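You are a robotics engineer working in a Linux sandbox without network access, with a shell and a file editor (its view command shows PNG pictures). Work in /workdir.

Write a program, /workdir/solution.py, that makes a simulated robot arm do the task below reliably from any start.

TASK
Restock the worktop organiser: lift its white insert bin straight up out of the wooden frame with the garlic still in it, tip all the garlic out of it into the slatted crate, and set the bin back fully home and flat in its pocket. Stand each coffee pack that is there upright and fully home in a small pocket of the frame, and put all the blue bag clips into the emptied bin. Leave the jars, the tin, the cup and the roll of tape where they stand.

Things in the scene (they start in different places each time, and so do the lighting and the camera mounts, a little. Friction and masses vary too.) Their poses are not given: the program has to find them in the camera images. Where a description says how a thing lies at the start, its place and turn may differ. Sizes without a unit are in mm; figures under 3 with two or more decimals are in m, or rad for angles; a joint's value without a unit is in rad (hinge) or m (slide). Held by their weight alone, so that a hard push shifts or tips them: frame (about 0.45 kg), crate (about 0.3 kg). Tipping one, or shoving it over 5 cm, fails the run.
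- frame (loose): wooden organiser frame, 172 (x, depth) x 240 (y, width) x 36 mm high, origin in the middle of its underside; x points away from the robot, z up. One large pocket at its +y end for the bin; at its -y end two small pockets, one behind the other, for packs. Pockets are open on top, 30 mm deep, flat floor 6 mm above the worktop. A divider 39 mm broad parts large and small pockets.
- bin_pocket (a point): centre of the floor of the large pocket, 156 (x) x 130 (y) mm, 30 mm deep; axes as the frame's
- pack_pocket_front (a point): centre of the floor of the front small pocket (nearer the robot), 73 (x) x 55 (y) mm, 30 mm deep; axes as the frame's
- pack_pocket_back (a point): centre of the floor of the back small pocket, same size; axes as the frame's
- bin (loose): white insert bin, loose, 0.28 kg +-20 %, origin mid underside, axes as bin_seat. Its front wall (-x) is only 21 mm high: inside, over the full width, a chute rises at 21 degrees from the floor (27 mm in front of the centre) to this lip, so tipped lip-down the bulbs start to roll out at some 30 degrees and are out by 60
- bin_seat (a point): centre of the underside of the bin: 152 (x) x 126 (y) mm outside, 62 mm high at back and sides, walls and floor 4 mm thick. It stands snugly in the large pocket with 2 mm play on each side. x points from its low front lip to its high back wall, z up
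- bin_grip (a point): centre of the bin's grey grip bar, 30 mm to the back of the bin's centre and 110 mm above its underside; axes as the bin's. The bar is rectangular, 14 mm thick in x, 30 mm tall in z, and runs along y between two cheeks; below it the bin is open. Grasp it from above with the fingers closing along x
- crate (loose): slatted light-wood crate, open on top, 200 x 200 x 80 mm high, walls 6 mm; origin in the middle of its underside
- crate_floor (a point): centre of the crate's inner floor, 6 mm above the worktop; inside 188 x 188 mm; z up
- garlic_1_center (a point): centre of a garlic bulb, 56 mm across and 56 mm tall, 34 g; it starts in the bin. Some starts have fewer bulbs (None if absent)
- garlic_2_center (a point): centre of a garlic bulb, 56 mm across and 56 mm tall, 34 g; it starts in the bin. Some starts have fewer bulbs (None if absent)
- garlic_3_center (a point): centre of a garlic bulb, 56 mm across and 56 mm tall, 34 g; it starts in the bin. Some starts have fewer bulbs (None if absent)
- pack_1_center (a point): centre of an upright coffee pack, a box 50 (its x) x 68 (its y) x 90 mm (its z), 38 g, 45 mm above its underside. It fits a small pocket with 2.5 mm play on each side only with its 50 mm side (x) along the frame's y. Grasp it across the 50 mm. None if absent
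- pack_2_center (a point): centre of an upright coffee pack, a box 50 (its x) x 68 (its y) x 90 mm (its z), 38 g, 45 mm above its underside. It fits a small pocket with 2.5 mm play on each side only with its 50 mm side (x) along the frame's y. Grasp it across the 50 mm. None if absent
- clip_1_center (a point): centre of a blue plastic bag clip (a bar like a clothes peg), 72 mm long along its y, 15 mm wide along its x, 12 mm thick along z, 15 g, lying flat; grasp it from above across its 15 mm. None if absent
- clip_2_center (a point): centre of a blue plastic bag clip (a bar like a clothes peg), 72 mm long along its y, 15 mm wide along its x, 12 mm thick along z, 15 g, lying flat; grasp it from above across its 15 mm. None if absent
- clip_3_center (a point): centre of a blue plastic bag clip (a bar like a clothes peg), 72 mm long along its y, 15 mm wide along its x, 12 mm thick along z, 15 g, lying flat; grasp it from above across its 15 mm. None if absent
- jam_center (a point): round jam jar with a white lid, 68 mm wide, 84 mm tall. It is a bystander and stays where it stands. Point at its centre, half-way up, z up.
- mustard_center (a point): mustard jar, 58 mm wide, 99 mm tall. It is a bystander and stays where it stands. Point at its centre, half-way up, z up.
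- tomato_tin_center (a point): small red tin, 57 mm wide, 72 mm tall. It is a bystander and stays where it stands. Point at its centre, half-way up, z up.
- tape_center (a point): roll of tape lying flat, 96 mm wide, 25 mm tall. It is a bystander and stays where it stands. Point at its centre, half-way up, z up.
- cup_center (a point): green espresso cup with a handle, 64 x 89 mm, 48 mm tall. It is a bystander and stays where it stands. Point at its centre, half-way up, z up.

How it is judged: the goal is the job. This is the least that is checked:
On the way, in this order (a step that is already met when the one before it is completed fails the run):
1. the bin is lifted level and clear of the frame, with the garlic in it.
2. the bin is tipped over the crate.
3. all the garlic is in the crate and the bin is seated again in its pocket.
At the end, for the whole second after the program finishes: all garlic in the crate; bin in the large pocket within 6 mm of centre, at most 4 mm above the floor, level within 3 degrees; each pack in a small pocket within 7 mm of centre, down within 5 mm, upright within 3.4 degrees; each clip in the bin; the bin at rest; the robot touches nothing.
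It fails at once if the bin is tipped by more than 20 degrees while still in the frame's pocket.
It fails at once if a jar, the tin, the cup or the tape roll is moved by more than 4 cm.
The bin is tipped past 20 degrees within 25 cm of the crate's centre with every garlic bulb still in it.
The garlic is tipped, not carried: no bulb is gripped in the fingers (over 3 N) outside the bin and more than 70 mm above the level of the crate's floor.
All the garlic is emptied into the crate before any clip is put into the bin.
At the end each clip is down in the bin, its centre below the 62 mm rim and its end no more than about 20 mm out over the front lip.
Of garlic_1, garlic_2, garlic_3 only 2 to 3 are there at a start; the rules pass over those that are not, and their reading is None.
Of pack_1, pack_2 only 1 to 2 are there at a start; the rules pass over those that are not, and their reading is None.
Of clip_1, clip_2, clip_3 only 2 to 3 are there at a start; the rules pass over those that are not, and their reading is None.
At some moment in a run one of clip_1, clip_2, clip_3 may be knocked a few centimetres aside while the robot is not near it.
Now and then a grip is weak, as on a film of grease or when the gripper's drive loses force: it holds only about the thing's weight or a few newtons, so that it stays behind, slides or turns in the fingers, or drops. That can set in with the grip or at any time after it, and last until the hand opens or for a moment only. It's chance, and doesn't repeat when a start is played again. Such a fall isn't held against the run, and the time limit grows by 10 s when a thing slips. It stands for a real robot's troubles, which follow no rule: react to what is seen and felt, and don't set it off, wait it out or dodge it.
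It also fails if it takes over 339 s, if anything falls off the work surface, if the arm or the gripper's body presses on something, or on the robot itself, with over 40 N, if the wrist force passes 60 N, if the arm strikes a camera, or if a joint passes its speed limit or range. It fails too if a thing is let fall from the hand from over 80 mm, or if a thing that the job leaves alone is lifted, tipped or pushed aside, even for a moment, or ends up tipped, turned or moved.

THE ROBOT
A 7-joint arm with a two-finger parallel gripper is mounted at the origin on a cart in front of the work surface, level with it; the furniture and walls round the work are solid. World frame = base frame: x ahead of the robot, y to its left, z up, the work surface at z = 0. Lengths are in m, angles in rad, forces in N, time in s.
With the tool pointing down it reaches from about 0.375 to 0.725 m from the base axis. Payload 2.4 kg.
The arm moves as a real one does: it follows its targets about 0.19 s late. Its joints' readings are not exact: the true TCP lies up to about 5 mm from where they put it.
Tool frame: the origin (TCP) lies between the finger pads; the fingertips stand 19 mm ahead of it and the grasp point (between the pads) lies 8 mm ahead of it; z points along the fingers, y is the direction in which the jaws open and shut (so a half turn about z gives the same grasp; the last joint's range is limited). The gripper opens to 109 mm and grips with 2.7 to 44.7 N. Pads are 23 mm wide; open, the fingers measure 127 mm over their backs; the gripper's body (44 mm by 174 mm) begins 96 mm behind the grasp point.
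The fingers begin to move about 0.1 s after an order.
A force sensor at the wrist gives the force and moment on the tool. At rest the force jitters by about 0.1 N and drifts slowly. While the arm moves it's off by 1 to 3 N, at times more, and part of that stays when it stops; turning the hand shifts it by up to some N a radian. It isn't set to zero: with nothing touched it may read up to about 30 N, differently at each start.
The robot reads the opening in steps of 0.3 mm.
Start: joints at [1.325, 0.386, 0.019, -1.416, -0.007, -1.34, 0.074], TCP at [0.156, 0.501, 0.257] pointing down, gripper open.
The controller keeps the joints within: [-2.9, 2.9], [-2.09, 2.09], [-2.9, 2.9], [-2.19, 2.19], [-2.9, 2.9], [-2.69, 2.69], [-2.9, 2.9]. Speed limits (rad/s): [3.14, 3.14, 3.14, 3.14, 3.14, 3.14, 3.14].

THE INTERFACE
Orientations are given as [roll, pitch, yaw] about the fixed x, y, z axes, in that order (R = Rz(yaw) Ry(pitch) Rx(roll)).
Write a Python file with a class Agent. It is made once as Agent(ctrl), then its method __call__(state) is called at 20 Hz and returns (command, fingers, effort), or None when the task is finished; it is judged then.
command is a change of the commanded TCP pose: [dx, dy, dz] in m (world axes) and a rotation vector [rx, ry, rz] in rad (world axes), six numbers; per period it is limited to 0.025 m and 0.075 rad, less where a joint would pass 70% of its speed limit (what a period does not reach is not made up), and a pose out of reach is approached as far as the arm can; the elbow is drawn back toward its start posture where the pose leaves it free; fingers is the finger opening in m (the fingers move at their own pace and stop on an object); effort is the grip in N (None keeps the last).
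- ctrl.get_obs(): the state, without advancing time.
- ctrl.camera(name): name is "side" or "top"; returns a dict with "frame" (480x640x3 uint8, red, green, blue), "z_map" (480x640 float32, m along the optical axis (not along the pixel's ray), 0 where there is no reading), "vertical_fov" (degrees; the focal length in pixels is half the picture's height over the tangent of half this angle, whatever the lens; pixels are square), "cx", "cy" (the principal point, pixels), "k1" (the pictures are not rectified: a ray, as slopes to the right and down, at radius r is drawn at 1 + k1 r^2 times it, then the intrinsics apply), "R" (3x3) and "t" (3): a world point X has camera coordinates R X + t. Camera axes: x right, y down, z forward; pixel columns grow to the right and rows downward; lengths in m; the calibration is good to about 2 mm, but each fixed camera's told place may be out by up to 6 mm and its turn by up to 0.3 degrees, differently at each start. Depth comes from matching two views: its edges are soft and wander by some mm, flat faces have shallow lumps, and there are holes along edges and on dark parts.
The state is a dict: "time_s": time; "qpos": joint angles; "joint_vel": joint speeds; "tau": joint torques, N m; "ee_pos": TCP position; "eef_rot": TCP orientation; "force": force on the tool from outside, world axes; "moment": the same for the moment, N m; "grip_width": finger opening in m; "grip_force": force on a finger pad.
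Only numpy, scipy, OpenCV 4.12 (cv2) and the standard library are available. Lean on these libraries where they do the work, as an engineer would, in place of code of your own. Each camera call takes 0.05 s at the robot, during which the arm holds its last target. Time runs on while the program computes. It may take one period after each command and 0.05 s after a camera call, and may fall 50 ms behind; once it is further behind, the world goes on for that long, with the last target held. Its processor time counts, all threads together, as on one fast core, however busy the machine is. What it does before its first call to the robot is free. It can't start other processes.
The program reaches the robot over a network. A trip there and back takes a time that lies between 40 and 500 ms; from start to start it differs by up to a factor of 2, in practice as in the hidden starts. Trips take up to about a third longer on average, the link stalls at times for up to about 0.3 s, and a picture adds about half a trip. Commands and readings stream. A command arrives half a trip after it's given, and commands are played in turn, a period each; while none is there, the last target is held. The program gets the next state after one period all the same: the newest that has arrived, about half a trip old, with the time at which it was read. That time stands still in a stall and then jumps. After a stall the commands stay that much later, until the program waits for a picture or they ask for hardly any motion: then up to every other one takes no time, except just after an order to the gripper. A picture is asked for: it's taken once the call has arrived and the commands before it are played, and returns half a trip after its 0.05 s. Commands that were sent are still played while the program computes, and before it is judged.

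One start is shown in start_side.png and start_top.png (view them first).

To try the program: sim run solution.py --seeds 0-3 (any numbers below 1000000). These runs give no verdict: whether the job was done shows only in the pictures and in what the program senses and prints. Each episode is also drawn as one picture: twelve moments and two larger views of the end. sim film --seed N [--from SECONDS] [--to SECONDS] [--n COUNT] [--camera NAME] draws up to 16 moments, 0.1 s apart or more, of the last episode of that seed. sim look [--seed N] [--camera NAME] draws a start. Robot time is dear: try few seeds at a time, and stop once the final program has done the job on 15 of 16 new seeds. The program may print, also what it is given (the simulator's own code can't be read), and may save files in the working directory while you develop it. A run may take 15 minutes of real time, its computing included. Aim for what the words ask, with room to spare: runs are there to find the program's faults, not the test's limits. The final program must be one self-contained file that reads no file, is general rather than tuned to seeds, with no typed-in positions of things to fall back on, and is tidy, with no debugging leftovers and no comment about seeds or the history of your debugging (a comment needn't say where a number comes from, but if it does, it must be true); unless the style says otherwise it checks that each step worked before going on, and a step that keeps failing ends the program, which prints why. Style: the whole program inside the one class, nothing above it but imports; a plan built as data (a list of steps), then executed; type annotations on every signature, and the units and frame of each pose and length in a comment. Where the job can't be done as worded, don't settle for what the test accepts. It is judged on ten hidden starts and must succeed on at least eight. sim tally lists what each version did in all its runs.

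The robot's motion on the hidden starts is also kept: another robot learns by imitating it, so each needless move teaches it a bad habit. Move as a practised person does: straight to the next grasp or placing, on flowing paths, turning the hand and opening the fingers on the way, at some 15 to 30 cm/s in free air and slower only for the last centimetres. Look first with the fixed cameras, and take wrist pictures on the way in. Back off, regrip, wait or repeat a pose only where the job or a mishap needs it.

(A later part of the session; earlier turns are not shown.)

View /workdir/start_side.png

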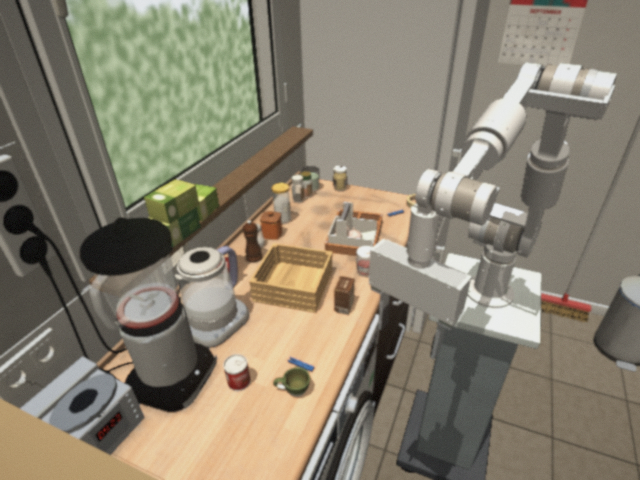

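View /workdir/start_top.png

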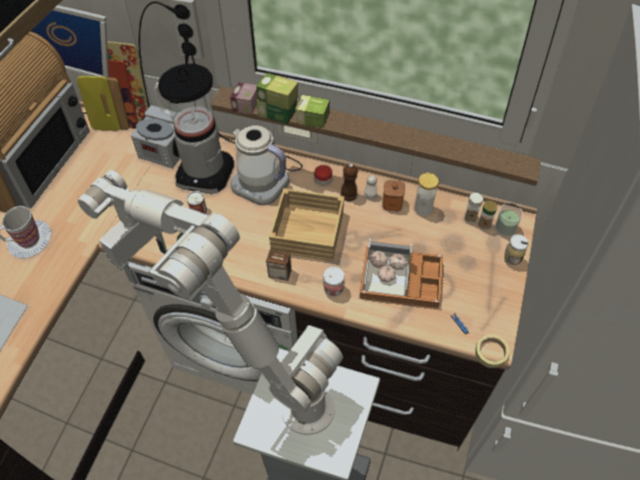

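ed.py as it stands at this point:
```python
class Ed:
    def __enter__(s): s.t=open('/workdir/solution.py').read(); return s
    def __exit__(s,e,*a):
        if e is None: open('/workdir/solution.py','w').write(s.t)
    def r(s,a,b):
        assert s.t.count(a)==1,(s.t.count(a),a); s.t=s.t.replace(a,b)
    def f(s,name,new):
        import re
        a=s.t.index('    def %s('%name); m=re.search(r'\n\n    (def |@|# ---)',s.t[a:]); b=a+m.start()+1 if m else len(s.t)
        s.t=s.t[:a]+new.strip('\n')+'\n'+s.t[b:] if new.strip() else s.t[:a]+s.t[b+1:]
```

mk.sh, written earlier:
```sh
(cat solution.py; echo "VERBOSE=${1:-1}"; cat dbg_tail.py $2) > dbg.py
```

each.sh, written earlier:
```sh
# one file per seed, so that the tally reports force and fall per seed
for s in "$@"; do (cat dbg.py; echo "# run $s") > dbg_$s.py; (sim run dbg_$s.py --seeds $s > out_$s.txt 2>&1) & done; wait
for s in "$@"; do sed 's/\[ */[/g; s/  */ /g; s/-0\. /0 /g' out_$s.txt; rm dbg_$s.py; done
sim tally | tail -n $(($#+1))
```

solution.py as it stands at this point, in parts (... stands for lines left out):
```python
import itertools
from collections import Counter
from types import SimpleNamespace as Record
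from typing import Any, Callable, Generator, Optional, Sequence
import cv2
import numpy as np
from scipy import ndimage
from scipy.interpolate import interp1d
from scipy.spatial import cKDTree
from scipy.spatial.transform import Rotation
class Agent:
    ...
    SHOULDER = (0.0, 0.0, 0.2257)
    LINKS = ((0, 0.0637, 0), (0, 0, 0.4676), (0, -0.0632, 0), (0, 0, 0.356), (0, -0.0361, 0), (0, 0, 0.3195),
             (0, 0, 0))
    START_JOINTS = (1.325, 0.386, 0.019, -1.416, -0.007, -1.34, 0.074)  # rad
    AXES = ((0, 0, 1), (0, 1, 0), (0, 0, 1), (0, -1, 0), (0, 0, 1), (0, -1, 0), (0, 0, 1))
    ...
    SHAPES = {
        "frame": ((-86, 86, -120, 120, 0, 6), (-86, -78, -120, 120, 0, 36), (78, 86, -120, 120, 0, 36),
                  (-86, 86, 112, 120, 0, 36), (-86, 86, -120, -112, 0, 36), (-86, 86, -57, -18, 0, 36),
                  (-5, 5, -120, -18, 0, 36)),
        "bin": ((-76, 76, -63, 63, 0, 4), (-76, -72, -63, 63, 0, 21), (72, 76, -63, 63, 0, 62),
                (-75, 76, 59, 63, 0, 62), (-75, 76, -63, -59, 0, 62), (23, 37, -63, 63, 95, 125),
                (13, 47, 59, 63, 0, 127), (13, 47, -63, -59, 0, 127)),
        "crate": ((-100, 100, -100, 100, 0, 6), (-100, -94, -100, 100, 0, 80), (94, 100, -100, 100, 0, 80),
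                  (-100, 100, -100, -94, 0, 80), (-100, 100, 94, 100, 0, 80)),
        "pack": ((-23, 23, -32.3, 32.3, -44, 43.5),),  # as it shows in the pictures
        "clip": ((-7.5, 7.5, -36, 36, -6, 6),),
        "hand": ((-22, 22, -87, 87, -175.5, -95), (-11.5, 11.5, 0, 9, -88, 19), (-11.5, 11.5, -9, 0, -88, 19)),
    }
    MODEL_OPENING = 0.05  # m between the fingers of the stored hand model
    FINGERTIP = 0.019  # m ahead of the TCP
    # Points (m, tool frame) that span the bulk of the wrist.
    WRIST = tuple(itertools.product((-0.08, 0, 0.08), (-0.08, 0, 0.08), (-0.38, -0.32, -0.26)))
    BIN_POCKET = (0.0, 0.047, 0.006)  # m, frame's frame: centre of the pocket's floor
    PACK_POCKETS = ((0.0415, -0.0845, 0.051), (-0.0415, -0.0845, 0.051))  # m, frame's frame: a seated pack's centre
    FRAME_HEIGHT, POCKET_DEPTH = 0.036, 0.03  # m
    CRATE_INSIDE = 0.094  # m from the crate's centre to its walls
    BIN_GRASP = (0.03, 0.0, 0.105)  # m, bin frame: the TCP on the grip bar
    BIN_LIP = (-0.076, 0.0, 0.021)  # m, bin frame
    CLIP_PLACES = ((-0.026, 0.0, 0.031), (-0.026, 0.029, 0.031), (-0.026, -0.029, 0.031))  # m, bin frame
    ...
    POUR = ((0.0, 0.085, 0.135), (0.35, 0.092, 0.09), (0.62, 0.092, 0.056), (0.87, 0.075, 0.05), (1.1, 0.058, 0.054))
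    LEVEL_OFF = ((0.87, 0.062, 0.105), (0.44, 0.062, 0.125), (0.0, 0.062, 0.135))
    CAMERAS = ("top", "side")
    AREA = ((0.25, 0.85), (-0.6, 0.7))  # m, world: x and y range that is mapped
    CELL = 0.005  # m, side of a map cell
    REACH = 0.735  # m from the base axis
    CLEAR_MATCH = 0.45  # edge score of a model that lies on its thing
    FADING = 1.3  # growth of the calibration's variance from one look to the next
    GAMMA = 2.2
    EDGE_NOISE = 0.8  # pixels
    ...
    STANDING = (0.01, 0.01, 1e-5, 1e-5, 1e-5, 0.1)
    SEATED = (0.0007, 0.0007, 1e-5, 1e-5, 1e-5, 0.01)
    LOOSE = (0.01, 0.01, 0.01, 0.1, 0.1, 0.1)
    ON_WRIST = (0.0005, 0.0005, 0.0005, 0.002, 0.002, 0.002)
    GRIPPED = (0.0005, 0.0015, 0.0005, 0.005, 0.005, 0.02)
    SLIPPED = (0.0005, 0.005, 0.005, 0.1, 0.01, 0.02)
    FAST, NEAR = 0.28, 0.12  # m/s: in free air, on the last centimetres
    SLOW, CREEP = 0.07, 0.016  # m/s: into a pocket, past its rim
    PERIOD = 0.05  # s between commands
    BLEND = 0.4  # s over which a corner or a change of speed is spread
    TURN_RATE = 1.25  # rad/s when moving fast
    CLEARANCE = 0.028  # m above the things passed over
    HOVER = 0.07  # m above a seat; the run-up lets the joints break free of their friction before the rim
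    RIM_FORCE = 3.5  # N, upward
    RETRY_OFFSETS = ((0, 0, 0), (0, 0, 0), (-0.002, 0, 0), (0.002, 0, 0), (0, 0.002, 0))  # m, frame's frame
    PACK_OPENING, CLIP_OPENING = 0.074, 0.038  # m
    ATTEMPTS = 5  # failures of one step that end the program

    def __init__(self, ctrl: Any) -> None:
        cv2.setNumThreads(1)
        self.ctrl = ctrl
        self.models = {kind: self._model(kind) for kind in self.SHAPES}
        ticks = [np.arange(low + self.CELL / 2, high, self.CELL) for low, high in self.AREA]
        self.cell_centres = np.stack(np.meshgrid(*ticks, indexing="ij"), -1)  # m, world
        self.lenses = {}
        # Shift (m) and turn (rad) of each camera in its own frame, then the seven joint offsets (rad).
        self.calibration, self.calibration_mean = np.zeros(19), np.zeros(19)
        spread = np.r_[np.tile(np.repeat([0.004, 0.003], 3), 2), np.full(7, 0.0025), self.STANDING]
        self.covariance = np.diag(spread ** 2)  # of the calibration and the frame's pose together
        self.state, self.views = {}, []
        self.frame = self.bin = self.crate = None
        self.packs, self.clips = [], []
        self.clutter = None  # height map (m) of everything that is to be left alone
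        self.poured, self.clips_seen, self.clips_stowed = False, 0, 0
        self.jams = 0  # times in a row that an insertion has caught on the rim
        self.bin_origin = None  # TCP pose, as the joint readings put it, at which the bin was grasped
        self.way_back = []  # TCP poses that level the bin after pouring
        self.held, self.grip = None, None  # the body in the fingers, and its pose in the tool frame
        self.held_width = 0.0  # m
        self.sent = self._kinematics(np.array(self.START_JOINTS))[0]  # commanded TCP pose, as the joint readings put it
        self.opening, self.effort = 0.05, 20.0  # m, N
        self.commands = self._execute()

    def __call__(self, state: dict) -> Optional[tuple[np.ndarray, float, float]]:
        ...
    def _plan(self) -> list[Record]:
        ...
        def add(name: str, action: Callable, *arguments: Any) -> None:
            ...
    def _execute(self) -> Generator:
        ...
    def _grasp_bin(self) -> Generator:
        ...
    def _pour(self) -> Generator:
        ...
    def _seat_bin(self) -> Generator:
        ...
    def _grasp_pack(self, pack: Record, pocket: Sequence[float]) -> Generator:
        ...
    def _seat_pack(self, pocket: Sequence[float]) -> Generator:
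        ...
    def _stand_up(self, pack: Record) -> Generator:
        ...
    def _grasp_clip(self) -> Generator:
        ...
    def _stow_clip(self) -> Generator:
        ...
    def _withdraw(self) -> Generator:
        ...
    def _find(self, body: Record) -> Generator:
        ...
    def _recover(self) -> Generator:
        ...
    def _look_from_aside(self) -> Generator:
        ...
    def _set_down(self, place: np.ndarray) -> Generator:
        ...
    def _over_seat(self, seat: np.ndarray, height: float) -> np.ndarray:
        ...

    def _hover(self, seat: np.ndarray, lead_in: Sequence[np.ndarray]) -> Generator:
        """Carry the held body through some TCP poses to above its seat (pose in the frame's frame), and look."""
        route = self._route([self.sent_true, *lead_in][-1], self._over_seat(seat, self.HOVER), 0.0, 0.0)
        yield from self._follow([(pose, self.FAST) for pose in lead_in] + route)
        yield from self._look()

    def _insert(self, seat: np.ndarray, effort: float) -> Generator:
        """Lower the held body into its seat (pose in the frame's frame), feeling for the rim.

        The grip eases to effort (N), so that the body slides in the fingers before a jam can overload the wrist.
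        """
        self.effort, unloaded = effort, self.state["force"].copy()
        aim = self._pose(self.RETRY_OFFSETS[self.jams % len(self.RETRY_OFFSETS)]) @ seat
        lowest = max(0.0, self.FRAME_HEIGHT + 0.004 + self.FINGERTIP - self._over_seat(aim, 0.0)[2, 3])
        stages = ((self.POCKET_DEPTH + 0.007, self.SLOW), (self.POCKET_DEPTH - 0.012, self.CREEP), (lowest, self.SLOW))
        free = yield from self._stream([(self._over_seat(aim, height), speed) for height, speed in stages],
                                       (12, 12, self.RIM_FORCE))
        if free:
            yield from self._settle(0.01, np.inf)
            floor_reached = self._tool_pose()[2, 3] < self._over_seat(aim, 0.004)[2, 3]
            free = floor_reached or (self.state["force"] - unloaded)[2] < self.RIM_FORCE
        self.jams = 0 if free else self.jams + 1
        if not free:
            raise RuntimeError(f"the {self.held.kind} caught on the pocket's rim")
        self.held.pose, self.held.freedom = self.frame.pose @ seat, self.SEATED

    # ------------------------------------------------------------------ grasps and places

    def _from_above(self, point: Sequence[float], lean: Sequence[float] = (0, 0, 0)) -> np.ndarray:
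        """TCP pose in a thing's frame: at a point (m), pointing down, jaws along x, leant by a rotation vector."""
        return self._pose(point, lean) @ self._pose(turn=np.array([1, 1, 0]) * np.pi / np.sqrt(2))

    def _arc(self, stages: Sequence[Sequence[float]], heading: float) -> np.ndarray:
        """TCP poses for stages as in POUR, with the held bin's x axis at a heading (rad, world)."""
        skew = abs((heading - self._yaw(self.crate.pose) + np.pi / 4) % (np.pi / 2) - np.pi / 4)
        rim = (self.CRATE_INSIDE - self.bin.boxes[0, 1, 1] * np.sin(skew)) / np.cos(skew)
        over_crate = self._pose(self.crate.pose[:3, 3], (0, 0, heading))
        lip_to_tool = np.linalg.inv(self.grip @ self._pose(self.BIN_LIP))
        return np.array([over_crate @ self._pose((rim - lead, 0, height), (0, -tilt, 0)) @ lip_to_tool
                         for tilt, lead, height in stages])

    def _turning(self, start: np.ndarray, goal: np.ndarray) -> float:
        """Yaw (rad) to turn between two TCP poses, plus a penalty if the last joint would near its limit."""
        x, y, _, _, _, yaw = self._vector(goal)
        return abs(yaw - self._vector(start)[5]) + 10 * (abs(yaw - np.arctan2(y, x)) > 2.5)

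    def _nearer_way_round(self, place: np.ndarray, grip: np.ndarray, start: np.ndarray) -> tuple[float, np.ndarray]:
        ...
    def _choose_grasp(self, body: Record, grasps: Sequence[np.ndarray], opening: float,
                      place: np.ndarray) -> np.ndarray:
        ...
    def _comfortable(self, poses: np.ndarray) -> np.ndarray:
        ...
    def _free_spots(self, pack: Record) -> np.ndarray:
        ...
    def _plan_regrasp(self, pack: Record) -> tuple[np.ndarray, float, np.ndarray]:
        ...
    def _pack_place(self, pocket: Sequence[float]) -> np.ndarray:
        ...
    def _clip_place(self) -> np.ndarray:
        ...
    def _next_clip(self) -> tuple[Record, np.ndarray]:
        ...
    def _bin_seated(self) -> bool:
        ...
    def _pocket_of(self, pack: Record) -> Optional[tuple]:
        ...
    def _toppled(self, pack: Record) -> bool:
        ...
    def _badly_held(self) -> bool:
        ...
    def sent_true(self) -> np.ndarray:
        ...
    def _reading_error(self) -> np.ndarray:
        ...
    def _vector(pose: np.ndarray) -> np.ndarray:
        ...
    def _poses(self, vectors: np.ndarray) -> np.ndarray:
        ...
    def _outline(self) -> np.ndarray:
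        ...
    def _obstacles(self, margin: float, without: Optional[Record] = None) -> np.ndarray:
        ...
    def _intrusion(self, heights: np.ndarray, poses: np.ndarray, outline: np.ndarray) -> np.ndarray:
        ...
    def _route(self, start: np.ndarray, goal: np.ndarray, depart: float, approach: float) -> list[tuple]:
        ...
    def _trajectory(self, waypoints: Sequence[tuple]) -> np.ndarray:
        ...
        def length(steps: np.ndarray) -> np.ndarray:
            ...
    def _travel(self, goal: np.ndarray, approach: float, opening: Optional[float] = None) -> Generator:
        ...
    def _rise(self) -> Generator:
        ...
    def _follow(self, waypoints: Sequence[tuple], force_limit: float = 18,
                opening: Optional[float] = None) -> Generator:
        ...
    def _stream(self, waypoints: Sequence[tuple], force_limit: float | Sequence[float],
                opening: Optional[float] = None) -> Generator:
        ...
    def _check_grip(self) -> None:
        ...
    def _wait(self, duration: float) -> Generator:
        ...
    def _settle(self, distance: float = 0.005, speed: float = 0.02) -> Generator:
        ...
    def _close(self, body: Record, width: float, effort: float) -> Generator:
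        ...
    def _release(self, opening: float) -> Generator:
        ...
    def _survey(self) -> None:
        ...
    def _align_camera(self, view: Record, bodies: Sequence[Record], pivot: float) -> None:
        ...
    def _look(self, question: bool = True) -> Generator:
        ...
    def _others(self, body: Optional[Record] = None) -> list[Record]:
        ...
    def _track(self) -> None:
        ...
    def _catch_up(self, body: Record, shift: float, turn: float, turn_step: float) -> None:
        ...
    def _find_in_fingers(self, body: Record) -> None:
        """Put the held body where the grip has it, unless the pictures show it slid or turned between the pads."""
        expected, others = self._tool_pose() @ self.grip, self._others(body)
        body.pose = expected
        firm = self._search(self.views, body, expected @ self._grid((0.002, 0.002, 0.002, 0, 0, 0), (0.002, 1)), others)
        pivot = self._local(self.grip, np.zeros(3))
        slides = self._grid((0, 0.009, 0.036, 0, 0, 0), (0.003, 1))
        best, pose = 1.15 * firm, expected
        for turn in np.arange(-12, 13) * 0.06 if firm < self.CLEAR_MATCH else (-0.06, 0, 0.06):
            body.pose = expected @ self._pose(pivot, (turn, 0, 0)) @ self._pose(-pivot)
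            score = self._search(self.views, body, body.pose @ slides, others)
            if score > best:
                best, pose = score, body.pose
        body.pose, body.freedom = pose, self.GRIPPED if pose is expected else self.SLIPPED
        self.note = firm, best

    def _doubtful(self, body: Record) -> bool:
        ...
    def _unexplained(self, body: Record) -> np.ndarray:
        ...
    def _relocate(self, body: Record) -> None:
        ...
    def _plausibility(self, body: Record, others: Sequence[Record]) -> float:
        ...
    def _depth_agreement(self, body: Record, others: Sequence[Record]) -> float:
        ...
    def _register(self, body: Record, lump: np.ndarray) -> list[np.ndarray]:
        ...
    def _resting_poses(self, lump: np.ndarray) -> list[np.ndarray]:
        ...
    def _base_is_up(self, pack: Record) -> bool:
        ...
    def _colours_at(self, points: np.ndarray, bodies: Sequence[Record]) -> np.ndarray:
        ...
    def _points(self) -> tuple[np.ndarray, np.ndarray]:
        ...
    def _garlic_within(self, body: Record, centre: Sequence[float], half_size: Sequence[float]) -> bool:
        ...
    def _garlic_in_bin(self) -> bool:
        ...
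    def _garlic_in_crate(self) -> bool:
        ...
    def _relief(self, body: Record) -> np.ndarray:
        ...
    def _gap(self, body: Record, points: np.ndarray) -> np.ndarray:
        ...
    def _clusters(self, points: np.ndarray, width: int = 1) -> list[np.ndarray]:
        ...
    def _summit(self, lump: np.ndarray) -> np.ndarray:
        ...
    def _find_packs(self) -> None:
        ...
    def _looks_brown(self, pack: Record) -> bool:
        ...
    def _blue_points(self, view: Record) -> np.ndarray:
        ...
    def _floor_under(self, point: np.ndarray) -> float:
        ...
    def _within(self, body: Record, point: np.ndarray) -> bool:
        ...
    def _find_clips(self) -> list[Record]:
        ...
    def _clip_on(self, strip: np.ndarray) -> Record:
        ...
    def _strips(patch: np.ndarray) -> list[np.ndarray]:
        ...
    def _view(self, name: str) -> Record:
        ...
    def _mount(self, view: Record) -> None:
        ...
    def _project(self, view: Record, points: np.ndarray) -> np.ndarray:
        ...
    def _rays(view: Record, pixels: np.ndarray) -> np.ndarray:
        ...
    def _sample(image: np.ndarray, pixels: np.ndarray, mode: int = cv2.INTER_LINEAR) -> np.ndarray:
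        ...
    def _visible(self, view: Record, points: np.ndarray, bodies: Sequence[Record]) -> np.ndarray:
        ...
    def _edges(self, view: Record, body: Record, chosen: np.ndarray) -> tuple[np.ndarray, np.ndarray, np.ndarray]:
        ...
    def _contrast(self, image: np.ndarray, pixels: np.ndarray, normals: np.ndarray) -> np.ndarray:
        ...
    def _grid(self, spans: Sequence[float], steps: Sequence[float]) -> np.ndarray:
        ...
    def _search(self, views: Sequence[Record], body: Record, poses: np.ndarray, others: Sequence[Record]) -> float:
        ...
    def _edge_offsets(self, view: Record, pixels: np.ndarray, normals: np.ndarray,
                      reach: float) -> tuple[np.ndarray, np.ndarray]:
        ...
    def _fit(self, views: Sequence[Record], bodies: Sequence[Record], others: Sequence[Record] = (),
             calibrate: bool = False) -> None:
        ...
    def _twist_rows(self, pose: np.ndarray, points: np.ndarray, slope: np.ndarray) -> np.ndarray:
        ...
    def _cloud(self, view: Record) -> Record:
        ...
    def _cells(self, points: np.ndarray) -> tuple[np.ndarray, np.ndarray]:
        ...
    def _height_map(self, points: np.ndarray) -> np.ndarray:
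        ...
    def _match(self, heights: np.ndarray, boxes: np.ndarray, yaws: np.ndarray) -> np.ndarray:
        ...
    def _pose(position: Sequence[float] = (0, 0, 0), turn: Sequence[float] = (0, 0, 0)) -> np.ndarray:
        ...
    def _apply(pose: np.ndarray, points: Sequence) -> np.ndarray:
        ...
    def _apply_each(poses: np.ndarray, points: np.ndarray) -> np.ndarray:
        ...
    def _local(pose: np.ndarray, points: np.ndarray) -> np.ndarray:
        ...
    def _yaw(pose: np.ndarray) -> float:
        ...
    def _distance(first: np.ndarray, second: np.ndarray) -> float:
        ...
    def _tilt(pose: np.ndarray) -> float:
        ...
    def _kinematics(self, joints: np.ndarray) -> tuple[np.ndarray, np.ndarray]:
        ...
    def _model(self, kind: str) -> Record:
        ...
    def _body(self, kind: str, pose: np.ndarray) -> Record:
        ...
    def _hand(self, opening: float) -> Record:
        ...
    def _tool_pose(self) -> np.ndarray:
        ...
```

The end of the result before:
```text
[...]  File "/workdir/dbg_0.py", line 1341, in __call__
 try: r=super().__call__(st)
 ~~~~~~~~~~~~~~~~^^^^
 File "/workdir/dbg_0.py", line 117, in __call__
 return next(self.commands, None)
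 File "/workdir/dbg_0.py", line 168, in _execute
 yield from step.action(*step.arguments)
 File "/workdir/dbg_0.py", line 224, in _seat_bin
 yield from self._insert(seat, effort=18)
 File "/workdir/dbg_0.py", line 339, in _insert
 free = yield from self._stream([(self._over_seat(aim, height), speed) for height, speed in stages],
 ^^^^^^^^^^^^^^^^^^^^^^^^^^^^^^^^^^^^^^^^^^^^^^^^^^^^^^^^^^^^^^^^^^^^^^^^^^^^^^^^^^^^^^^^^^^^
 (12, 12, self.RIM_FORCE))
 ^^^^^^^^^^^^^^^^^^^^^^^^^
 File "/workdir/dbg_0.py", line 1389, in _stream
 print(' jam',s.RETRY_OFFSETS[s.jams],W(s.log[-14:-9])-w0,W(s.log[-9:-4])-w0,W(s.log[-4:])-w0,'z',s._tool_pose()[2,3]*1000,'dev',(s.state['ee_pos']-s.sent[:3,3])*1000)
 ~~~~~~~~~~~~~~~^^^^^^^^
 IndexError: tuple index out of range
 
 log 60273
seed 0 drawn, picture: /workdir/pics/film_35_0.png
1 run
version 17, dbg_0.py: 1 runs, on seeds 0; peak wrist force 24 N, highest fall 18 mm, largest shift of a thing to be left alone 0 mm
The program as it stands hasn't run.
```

```bash
cd /workdir && cat > e5.py <<'EOF'
from ed import Ed
import re
with Ed() as e:
    e.t=re.sub(r"    RETRY_OFFSETS = .*\n","    NUDGE = 0.0024  # m by which the aim moves off a rim that it has met\n",e.t)
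    e.r("RIM_FORCE = 3.5","RIM_FORCE = 2.5")
    e.r("    FINGERTIP = 0.019  # m ahead of the TCP\n","    FINGERTIP, FORCE_SENSOR = 0.019, -0.195  # m ahead of the TCP\n")
    e.r('''caught on the rim
''','''caught on the rim
        self.nudge = np.zeros(3)  # m, frame's frame: what those catches say about the aim
''')
    e.r("self.GRIPPED if pose is expected else self.SLIPPED","self.GRIPPED if pose is expected and not self.jams else self.SLIPPED")
    e.f('_insert','''
    def _insert(self, seat: np.ndarray, effort: float) -> Generator:
        """Lower the held body into its seat (pose in the frame's frame), feeling for the rim.

        The grip eases to effort (N), so that the body slides in the fingers before a jam can overload the wrist.
        """
        self.effort, unloaded = effort, self._wrench()
        aim = self._pose(self.nudge) @ seat
        lowest = max(0.0, self.FRAME_HEIGHT + 0.004 + self.FINGERTIP - self._over_seat(aim, 0.0)[2, 3])
        above, inside, bottom = (self._over_seat(aim, height)
                                 for height in (self.POCKET_DEPTH + 0.007, self.POCKET_DEPTH - 0.012, lowest))
        free = yield from self._stream([(above, self.SLOW), (inside, self.CREEP), (bottom, self.SLOW)],
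                                       (12, 12, self.RIM_FORCE))
        yield from self._settle(0.01, np.inf) if free else self._wait(0.6)
        force, moment = self._wrench() - unloaded
        if force[2] > self.RIM_FORCE * (2 if free else 0.8) and self._tool_pose()[2, 3] > bottom[2, 3] + 0.005:
            self.jams += 1
            self.nudge -= self.NUDGE * self._side_of_contact(force, moment)
            raise RuntimeError(f"the {self.held.kind} caught on the pocket's rim")
        if not free:
            yield from self._follow([(bottom, self.SLOW)])
        self.jams, self.nudge = 0, np.zeros(3)
        self.held.pose, self.held.freedom = self.frame.pose @ seat, self.SEATED

    def _wrench(self) -> np.ndarray:
        """Force (N) and moment (N m) at the wrist sensor, in world axes."""
        return np.array([self.state["force"], self.state["moment"]])

    def _side_of_contact(self, force: np.ndarray, moment: np.ndarray) -> np.ndarray:
        """Unit vector (frame's frame) to where the rim bears on the held body with a force (N) and moment (N m)."""
        sensor = self._apply(self._tool_pose(), (0, 0, self.FORCE_SENSOR))
        on_line = sensor + np.cross(force, moment) / (force @ force)
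        contact = on_line + force * (self.FRAME_HEIGHT - on_line[2]) / force[2]
        side = (contact - (self._tool_pose() @ self.grip)[:3, 3]) @ self.frame.pose[:3, :3] * (1, 1, 0)
        return side / np.linalg.norm(side)
''')
EOF
python3 e5.py; cat > x_jam.py <<'EOF'
Dbg=Agent
class Agent(Dbg):
    ATTEMPTS=6
    def _insert(s,seat,effort):
        k=0 if s.held is s.bin else 1+[p is s.held for p in s.packs].index(True)
        off=[(0,0,0),(0,.0045,0),(.0045,0,0)] if s.frame.pose[1,3]>0 else [(0,.0035,0),(-.0045,0,0),(0,-.0045,0)]
        print('   nudge',s.nudge*1000,'bias',off[k])
        yield from super()._insert(s._pose(off[k])@seat,effort)
    def _side_of_contact(s,f,m):
        r=super()._side_of_contact(f,m);print('   wrench',f,m*100,r);return r
    def _plan(s):
        return [p for p in super()._plan() if 'clip' not in p.name and 'withdraw' not in p.name]
EOF
sh mk.sh 1 x_jam.py; sh each.sh 8 3
```

```text
unused {'note'}
seed 8: ran (53.68 s, 1.9 s of it while the program computed)
 peaks (forces smoothed over 0.04 s; joint_speed as a share of its limit): {'wrist_N': 15.07, 'joint_speed': 0.39}
 printed:
 survey 0.33 frame[535.7 134.4 0 ][0 0. 6.6]s0.81 crate[554.6 -273.1 0. ][0. 0. -2.9]s0.77 pack[372.1 -282. 45. ][0 0. 84.6]s0.79 pack[476.3 504. 45. ][0 0 1.8]s0.88 3 clips
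 look 4.2 frame[537.8 133.7 0 ][0 0. 6.7]s0.79 bin*[-0.2 49.3 6. ][0. 0 0.1]s0.70 pack[374.7 -282.7 45. ][0 0. 84.6]s0.81 pack[477.2 504.4 45. ][0 0 1.7]s0.81 clips 3 err [-0.2 -2.9 0.8] dgrip 
 close 5.9 bin*[-0.2 49.3 6. ][0. 0 0.1]s0.70 w 13.8 g 40.0 [0.3 0.2 1.6] tilt 0.00
 look 11.4 frame[537.4 133.1 0 ][0 0. 6.8]s0.68 bin[544. -355.2 110.2][0.2 -63. -98.6]s0.84 pack[374.8 -284.6 45. ][0 0. 84.7]s0.80 pack[476.6 503.7 45. ][0 0 1.5]s0.83 clips 3 err [-3.1 -2.2 0. ] dgrip [-0.6 -0.7 -0.9] [53.4 61.4]
 look 16.1 frame[537.3 133.5 0 ][0 0 6.9]s0.76 bin*[-0.7 47.6 77.2][0.2 0.1 0.3]s0.63 pack[375. -284.1 45. ][0 0. 84.8]s0.83 pack[476.7 504.1 45. ][0 0 1.4]s0.82 clips 3 err [-1.1 -2. 1.8] dgrip [-1.5 0. -0.2] [47.6 54.8]
 nudge [0. 0. 0.] bias (0, 0, 0)
 insert bin True track [0.3 -0.2] w 13.8 F [0.7 1.4 1. ]
 close 23.0 pack[375. -284.1 45. ][0 0. 84.8]s0.83 w 49.5 g 20.0 [0.1 0.7 3.2] tilt 0.00
 look 26.4 frame[537.4 134.3 0 ][0 0. 6.8]s0.75 bin*[-0.8 48.4 7.9][0.1 -0.1 -0.1]s0.71 pack*[41.1 -85.9 121.2][-0.1 0 90.7]s0.68 pack[477. 504.4 45. ][0 0 1.6]s0.82 clips 3 err [-1.1 -1.9 1.6] dgrip [-0.8 0. 0 ] [46.3 53.2]
 nudge [0. 0. 0.] bias (0, 0.0045, 0)
 insert pack True track [0.2 0.4] w 49.5 F [1.2 0.9 0.7]
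 close 33.0 pack[477. 504.4 45. ][0 0 1.6]s0.82 w 49.7 g 19.8 [-1.1 -0.3 0.2] tilt 0.00
 look 36.8 frame[537.5 134.8 0 ][0 0. 6.8]s0.80 bin*[-0.8 48.4 7.9][0.1 -0.1 -0.1]s0.71 pack*[41.5 -80. 51. ][0. 0. 90.]s0.71 pack*[-38.7 -84.9 120.6][-0.1 0. -92. ]s0.66 clips 3 err [-1. -1.2 1.4] dgrip [2.5 0.2 -0.2] [45.3 52.1]
 nudge [0. 0. 0.] bias (0.0045, 0, 0)
 insert pack False track [0.1 0 ] w 49.7 F [0.9 1.8 4.6]
 wrench [-1.1 0.1 14.5] [-8.6 23.4 -11.8] [0.1 -1. 0 ]
 39.1 s: 'seat a pack' failed: the pack caught on the pocket's rim
 look 40.8 frame[537.7 135.2 0 ][0 0 6.7]s0.77 bin*[-0.8 48.4 7.9][0.1 -0.1 -0.1]s0.71 pack*[41.5 -80. 51. ][0. 0. 90.]s0.66 pack*[-38.2 -85.7 177.5][-0.3 -0.2 -90.5]s0.79 clips 3 err [-0.9 -1.6 1.4] dgrip [-1. 0.3 -4. ] [51.5 59.2]
 look 42.7 frame[537.8 135. 0 ][0 0 6.7]s0.78 bin*[-0.8 48.4 7.9][0.1 -0.1 -0.1]s0.72 pack*[41.5 -80. 51. ][0. 0. 90.]s0.76 pack*[-41.7 -84.5 121.6][0.2 0.1 -89.5]s0.73 clips 3 err [-0.8 -1.5 1.4] dgrip [-0.4 0.2 -0.4] [46.4 53.4]
 nudge [-0.1 2.4 0. ] bias (0.0045, 0, 0)
 insert pack False track [0.1 -0.2] w 49.7 F [1.4 1. 4.4]
 wrench [-3.1 -0.3 7.8] [-10.1 43.1 -3.2] [1. -0.2 0 ]
 45.1 s: 'seat a pack' failed: the pack caught on the pocket's rim
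 look 46.8 frame[537.8 135.2 0 ][0 0. 6.7]s0.78 bin*[-0.8 48.4 7.9][0.1 -0.1 -0.1]s0.69 pack*[41.5 -80. 51. ][0. 0. 90.]s0.73 pack*[-36.3 -82.9 179.4][8.8 0.1 -90.8]s0.74 clips 3 err [-0.9 -1.8 1.4] dgrip [0.9 0.2 -1.6] [42. 48.6]
 look 48.7 frame[537.7 135.3 0 ][0 0. 6.7]s0.77 bin*[-0.8 48.4 7.9][0.1 -0.1 -0.1]s0.72 pack*[41.5 -80. 51. ][0. 0. 90.]s0.63 pack*[-40.5 -84.9 122.2][1. 0.1 -90. ]s0.69 clips 3 err [-0.7 -1.9 1.6] dgrip [0.5 0.2 -0.9] [45.5 52.3]
 nudge [-2.5 2.8 0. ] bias (0.0045, 0, 0)
 insert pack False track [0.2 0 ] w 49.7 F [0.9 1.4 5.5]
 Done: garlic in the crate, bin seated, 2 pack(s) seated, 0 of 3 clips laid in the bin and none seen outside it.
 log 53210
seed 8 drawn, picture: /workdir/pics/film_36_8.png
1 run
seed 3: ran (74.84 s, 4.54 s of it while the program computed)
 peaks (forces smoothed over 0.04 s; joint_speed as a share of its limit): {'wrist_N': 19.39, 'joint_speed': 0.49}
 printed:
 survey 0.33 frame[564.2 -187.8 0. ][0 0. 1.9]s0.77 crate[578.3 116.8 0. ][0 0. -7.7]s0.71 pack[381. -339. 45.][0 0 96.1]s0.84 pack[497.5 323.1 45. ][0 0 55.8]s0.83 3 clips
 look 4.8 frame[565.3 -188.7 0. ][0. 0. 1.9]s0.73 bin*[-0.6 47.2 6. ][0 0. 0.1]s0.71 pack[382.2 -339.9 45. ][0 0 96.2]s0.85 pack[498.4 322.4 45. ][0 0 55.8]s0.84 clips 3 err [-1.3 -1.2 0 ] dgrip 
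 close 6.6 bin*[-0.6 47.2 6. ][0 0. 0.1]s0.71 w 13.8 g 40.0 [-0.2 0.8 3.9] tilt 0.00
 look 10.7 frame[566.5 -188.9 0. ][0. 0 1.9]s0.74 bin[609.8 59.6 110.3][0 -62.9 -60.8]s0.81 pack[383.5 -340.2 45. ][0 0 96.1]s0.86 pack[499.3 322.7 45. ][0 0 55.9]s0.72 clips 3 err [-0.2 -0.9 -0.6] dgrip [-1.7 -0.4 -0.7] [51.8 59.5]
 look 14.1 frame[566.6 -188.3 0. ][0. 0 1.9]s0.73 bin*[0.5 47.3 76.1][0.1 0. -0.5]s0.66 pack[383.7 -339.5 45. ][0 0 96.2]s0.83 pack[499.4 323.3 45. ][0 0 55.8]s0.85 clips 3 err [0.1 -0.4 0.4] dgrip [0.5 0.4 0 ] [49.6 57.1]
 nudge [0. 0. 0.] bias (0, 0.0035, 0)
 insert bin False track [0.1 0. ] w 13.8 F [1.5 0.9 4.3]
 wrench [0.3 -3.5 7.8] [-40.5 7.4 6.6] [0.1 1. 0. ]
 16.5 s: 'seat the bin' failed: the bin caught on the pocket's rim
 look 18.5 frame[566.9 -182.1 0. ][0 0 2.]s0.71 bin*[-1. 57.1 98.3][8. -0.3 -0.7]s0.70 pack[384. -339.4 45. ][0 0 96.4]s0.84 pack[499.6 323.4 45. ][0 0 55.8]s0.85 clips 3 err [0 -0.5 0.6] dgrip [14.4 -0.2 -1.8] [38.8 45.5]
 look 20.3 frame[566.6 -182.8 0. ][0 0 2.1]s0.73 bin*[0.5 49.1 75.8][0.4 -0.1 0.2]s0.70 pack[383.8 -339.3 45. ][0 0 96.3]s0.84 pack[499.4 323.4 45. ][0 0 55.8]s0.85 clips 3 err [-0.1 -0.4 0.5] dgrip [1.5 0.1 0.1] [52.8 60.8]
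 nudge [-0.3 -2.4 0. ] bias (0, 0.0035, 0)
 insert bin True track [0.2 0 ] w 13.8 F [1.5 1.2 1. ]
 close 26.6 pack[383.8 -339.3 45. ][0 0 96.3]s0.84 w 49.7 g 19.9 [0.6 0.5 -1.1] tilt 0.00
 look 29.0 frame[566.2 -182.5 0. ][0. 0 2.1]s0.81 bin*[0 50.5 6. ][0 0. 0.]s0.78 pack*[42.4 -84.4 121.6][-0.1 0 88.8]s0.66 pack[499. 323.2 45. ][0 0 55.9]s0.85 clips 3 err [-0.5 0.2 0.7] dgrip [0.8 -0.2 -0.1] [44.1 50.8]
 nudge [0. 0. 0.] bias (-0.0045, 0, 0)
 insert pack False track [0.2 0 ] w 49.7 F [1.5 1.1 3.6]
 wrench [3.1 0. 7.9] [3. -50.1 -1.9] [-1. 0.1 0 ]
 31.3 s: 'seat a pack' failed: the pack caught on the pocket's rim
 look 32.9 frame[566.4 -182.1 0. ][0. 0. 2.1]s0.78 bin*[0 50.5 6. ][0 0. -0.]s0.78 pack*[36.3 -85.2 174.4][5.9 0. 90.6]s0.74 pack[499.2 323.3 45. ][0 0 56.]s0.83 clips 3 err [-0.5 -0.1 0.7] dgrip [-0.6 0.2 -0.4] [47. 54.1]
 look 34.7 frame[566.4 -182.1 0. ][0. 0. 2.1]s0.77 bin*[0. 50.5 6. ][0 0. -0.]s0.77 pack*[39.9 -85. 122.7][-0.6 0.1 90.2]s0.64 pack[499.3 323.3 45. ][0 0 55.8]s0.84 clips 3 err [-0.4 -0.1 0.6] dgrip [-1.3 -0.2 -1.7] [44.6 51.3]
 nudge [2.4 -0.3 0. ] bias (-0.0045, 0, 0)
 insert pack True track [0.3 0.2] w 49.7 F [0.6 1.5 1.3]
 close 42.1 pack[499.3 323.3 45. ][0 0 55.8]s0.84 w 50.0 g 19.8 [1.2 1.5 2. ] tilt 0.00
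 look 46.1 frame[566.3 -182.2 0. ][0. 0. 2.1]s0.78 bin*[0 50.5 6. ][0 0. -0.]s0.82 pack*[37. -84.5 51. ][0. 0. 90.]s0.36 pack*[-41.9 -83.2 121.3][0 0.1 91.4]s0.64 clips 3 err [-0.6 0.3 0.6] dgrip [-0.4 -0.7 -0.1] [44.5 51.2]
 nudge [0. 0. 0.] bias (0, -0.0045, 0)
 insert pack False track [-0.3 -0.8] w 50.0 F [1.2 0.7 5. ]
 wrench [-3.6 3.3 17.8] [34.7 63.5 1.2] [0.5 -0.9 0 ]
 48.7 s: 'seat a pack' failed: the pack caught on the pocket's rim
 look 50.3 frame[566.3 -182.6 0. ][0. 0. 2.2]s0.73 bin*[0 50.5 6. ][0 0. -0.]s0.80 pack*[37. -84.5 51. ][0. 0. 90.]s0.65 pack*[-42.6 -89. 176.5][0.1 0.8 90.2]s0.73 clips 3 err [-0.8 0.3 0.6] dgrip [-0.8 0.4 -3.9] [47.6 54.7]
 look 52.1 frame[566.5 -182.2 0. ][0. 0. 2.2]s0.75 bin*[0 50.5 6. ][0 0. -0.]s0.80 pack*[37. -84.5 51. ][0. 0. 90.]s0.49 pack*[-41.7 -85.1 123.7][-0.2 0.3 89.3]s0.59 clips 3 err [-0.7 0.3 0.6] dgrip [-0.2 0. -2.5] [43.6 50.1]
 nudge [-1.2 2.1 0. ] bias (0, -0.0045, 0)
 insert pack False track [0. -0.1] w 50.7 F [0.8 0.8 4.7]
 wrench [-3.1 4.9 18.9] [95.2 60.9 1.5] [0.4 -0.9 0 ]
 54.5 s: 'seat a pack' failed: the pack caught on the pocket's rim
 look 56.2 frame[566.5 -182.5 0. ][0. 0. 2.2]s0.72 bin*[0 50.5 6. ][0 0. -0.]s0.79 pack*[37. -84.5 51. ][0. 0. 90.]s0.65 pack*[-42.9 -86.7 178.2][0.1 0.8 90.8]s0.65 clips 3 err [-0.9 0.3 0.6] dgrip [-0.1 0.2 0.9] [46.3 53.2]
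 look 57.8 frame[566.5 -182.2 0. ][0. 0. 2.1]s0.75 bin*[0 50.5 6. ][0 0. -0.]s0.78 pack*[37. -84.5 51. ][0. 0. 90.]s0.41 pack*[-41.4 -84.9 123.7][-0.1 0.4 89.2]s0.54 clips 3 err [-0.9 0.4 0.7] dgrip [0 0. -2.4] [42.1 48.4]
 nudge [-2.2 4.3 0. ] bias (0, -0.0045, 0)
 insert pack False track [0. -0.3] w 52.3 F [1.4 0.7 5.1]
 wrench [-3.1 5.6 18.1] [104.8 49.8 3.4] [0.5 -0.9 0 ]
 60.3 s: 'seat a pack' failed: the pack caught on the pocket's rim
 look 62.2 frame[566.4 -182.8 0. ][0 0. 2.3]s0.71 bin*[0 50.5 6. ][0 0. -0.]s0.81 pack*[37. -84.5 51. ][0. 0. 90.]s0.65 pack*[-44.4 -83. 180.9][0.4 -0.1 88.8]s0.67 clips 3 err [-1.2 0.5 0.7] dgrip [-0.2 -0.8 -0.1] [46.5 53.5]
 look 63.9 frame[566.5 -182.8 0. ][0 0. 2.3]s0.72 bin*[0 50.5 6. ][0 0. 0.]s0.79 pack*[37. -84.5 51. ][0. 0. 90.]s0.52 pack*[-38.4 -84.9 116.6][0.6 -0.2 89.8]s0.60 clips 3 err [-1. 0.7 0.7] dgrip [3. 0.3 4.5] [42.5 48.8]
 nudge [-3.4 6.3 0. ] bias (0, -0.0045, 0)
 insert pack False track [0.2 0. ] w 54.8 F [1.4 0.7 4. ]
 wrench [2.6 0.3 6.3] [11.2 -46.2 -0.2] [-1. -0.1 0 ]
 66.7 s: 'seat a pack' failed: the pack caught on the pocket's rim
 look 68.3 frame[563.6 -183.1 0. ][0 0. 0.4]s0.71 bin*[0 50.5 6. ][0. 0. 0.]s0.78 pack*[37. -84.5 51. ][0. 0. 90.]s0.61 pack*[-43. -83.9 182.5][16.3 0.4 91. ]s0.83 clips 3 err [-1.3 0.7 0.6] dgrip [-3.3 -0.3 -6.4] [37.6 46.5]
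 look 70.3 frame[564.1 -183.2 0. ][0 0. 0.8]s0.67 bin*[0 50.5 6. ][0. 0. -0.]s0.77 pack*[37. -84.5 51. ][0. 0. 90.]s0.59 pack*[-42.7 -85.1 121. ][2.2 0.4 89.4]s0.68 clips 3 err [-1.3 0.1 0.3] dgrip [-0.3 0.4 0 ] [46.1 53. ]
 nudge [-1. 6.5 0. ] bias (0, -0.0045, 0)
 insert pack True track [-1.1 -2.3] w 49.7 F [1.7 2.2 1.3]
 Done: garlic in the crate, bin seated, 2 pack(s) seated, 0 of 3 clips laid in the bin and none seen outside it.
 log 63198
seed 3 drawn, picture: /workdir/pics/film_37_3.png
1 run
version 18, dbg_8.py: 1 runs, on seeds 8; peak wrist force 15 N, highest fall 25 mm, largest shift of a thing to be left alone 0 mm
version 19, dbg_3.py: 1 runs, on seeds 3; peak wrist force 19 N, highest fall 29 mm, largest shift of a thing to be left alone 0 mm
The program as it stands hasn't run.
```

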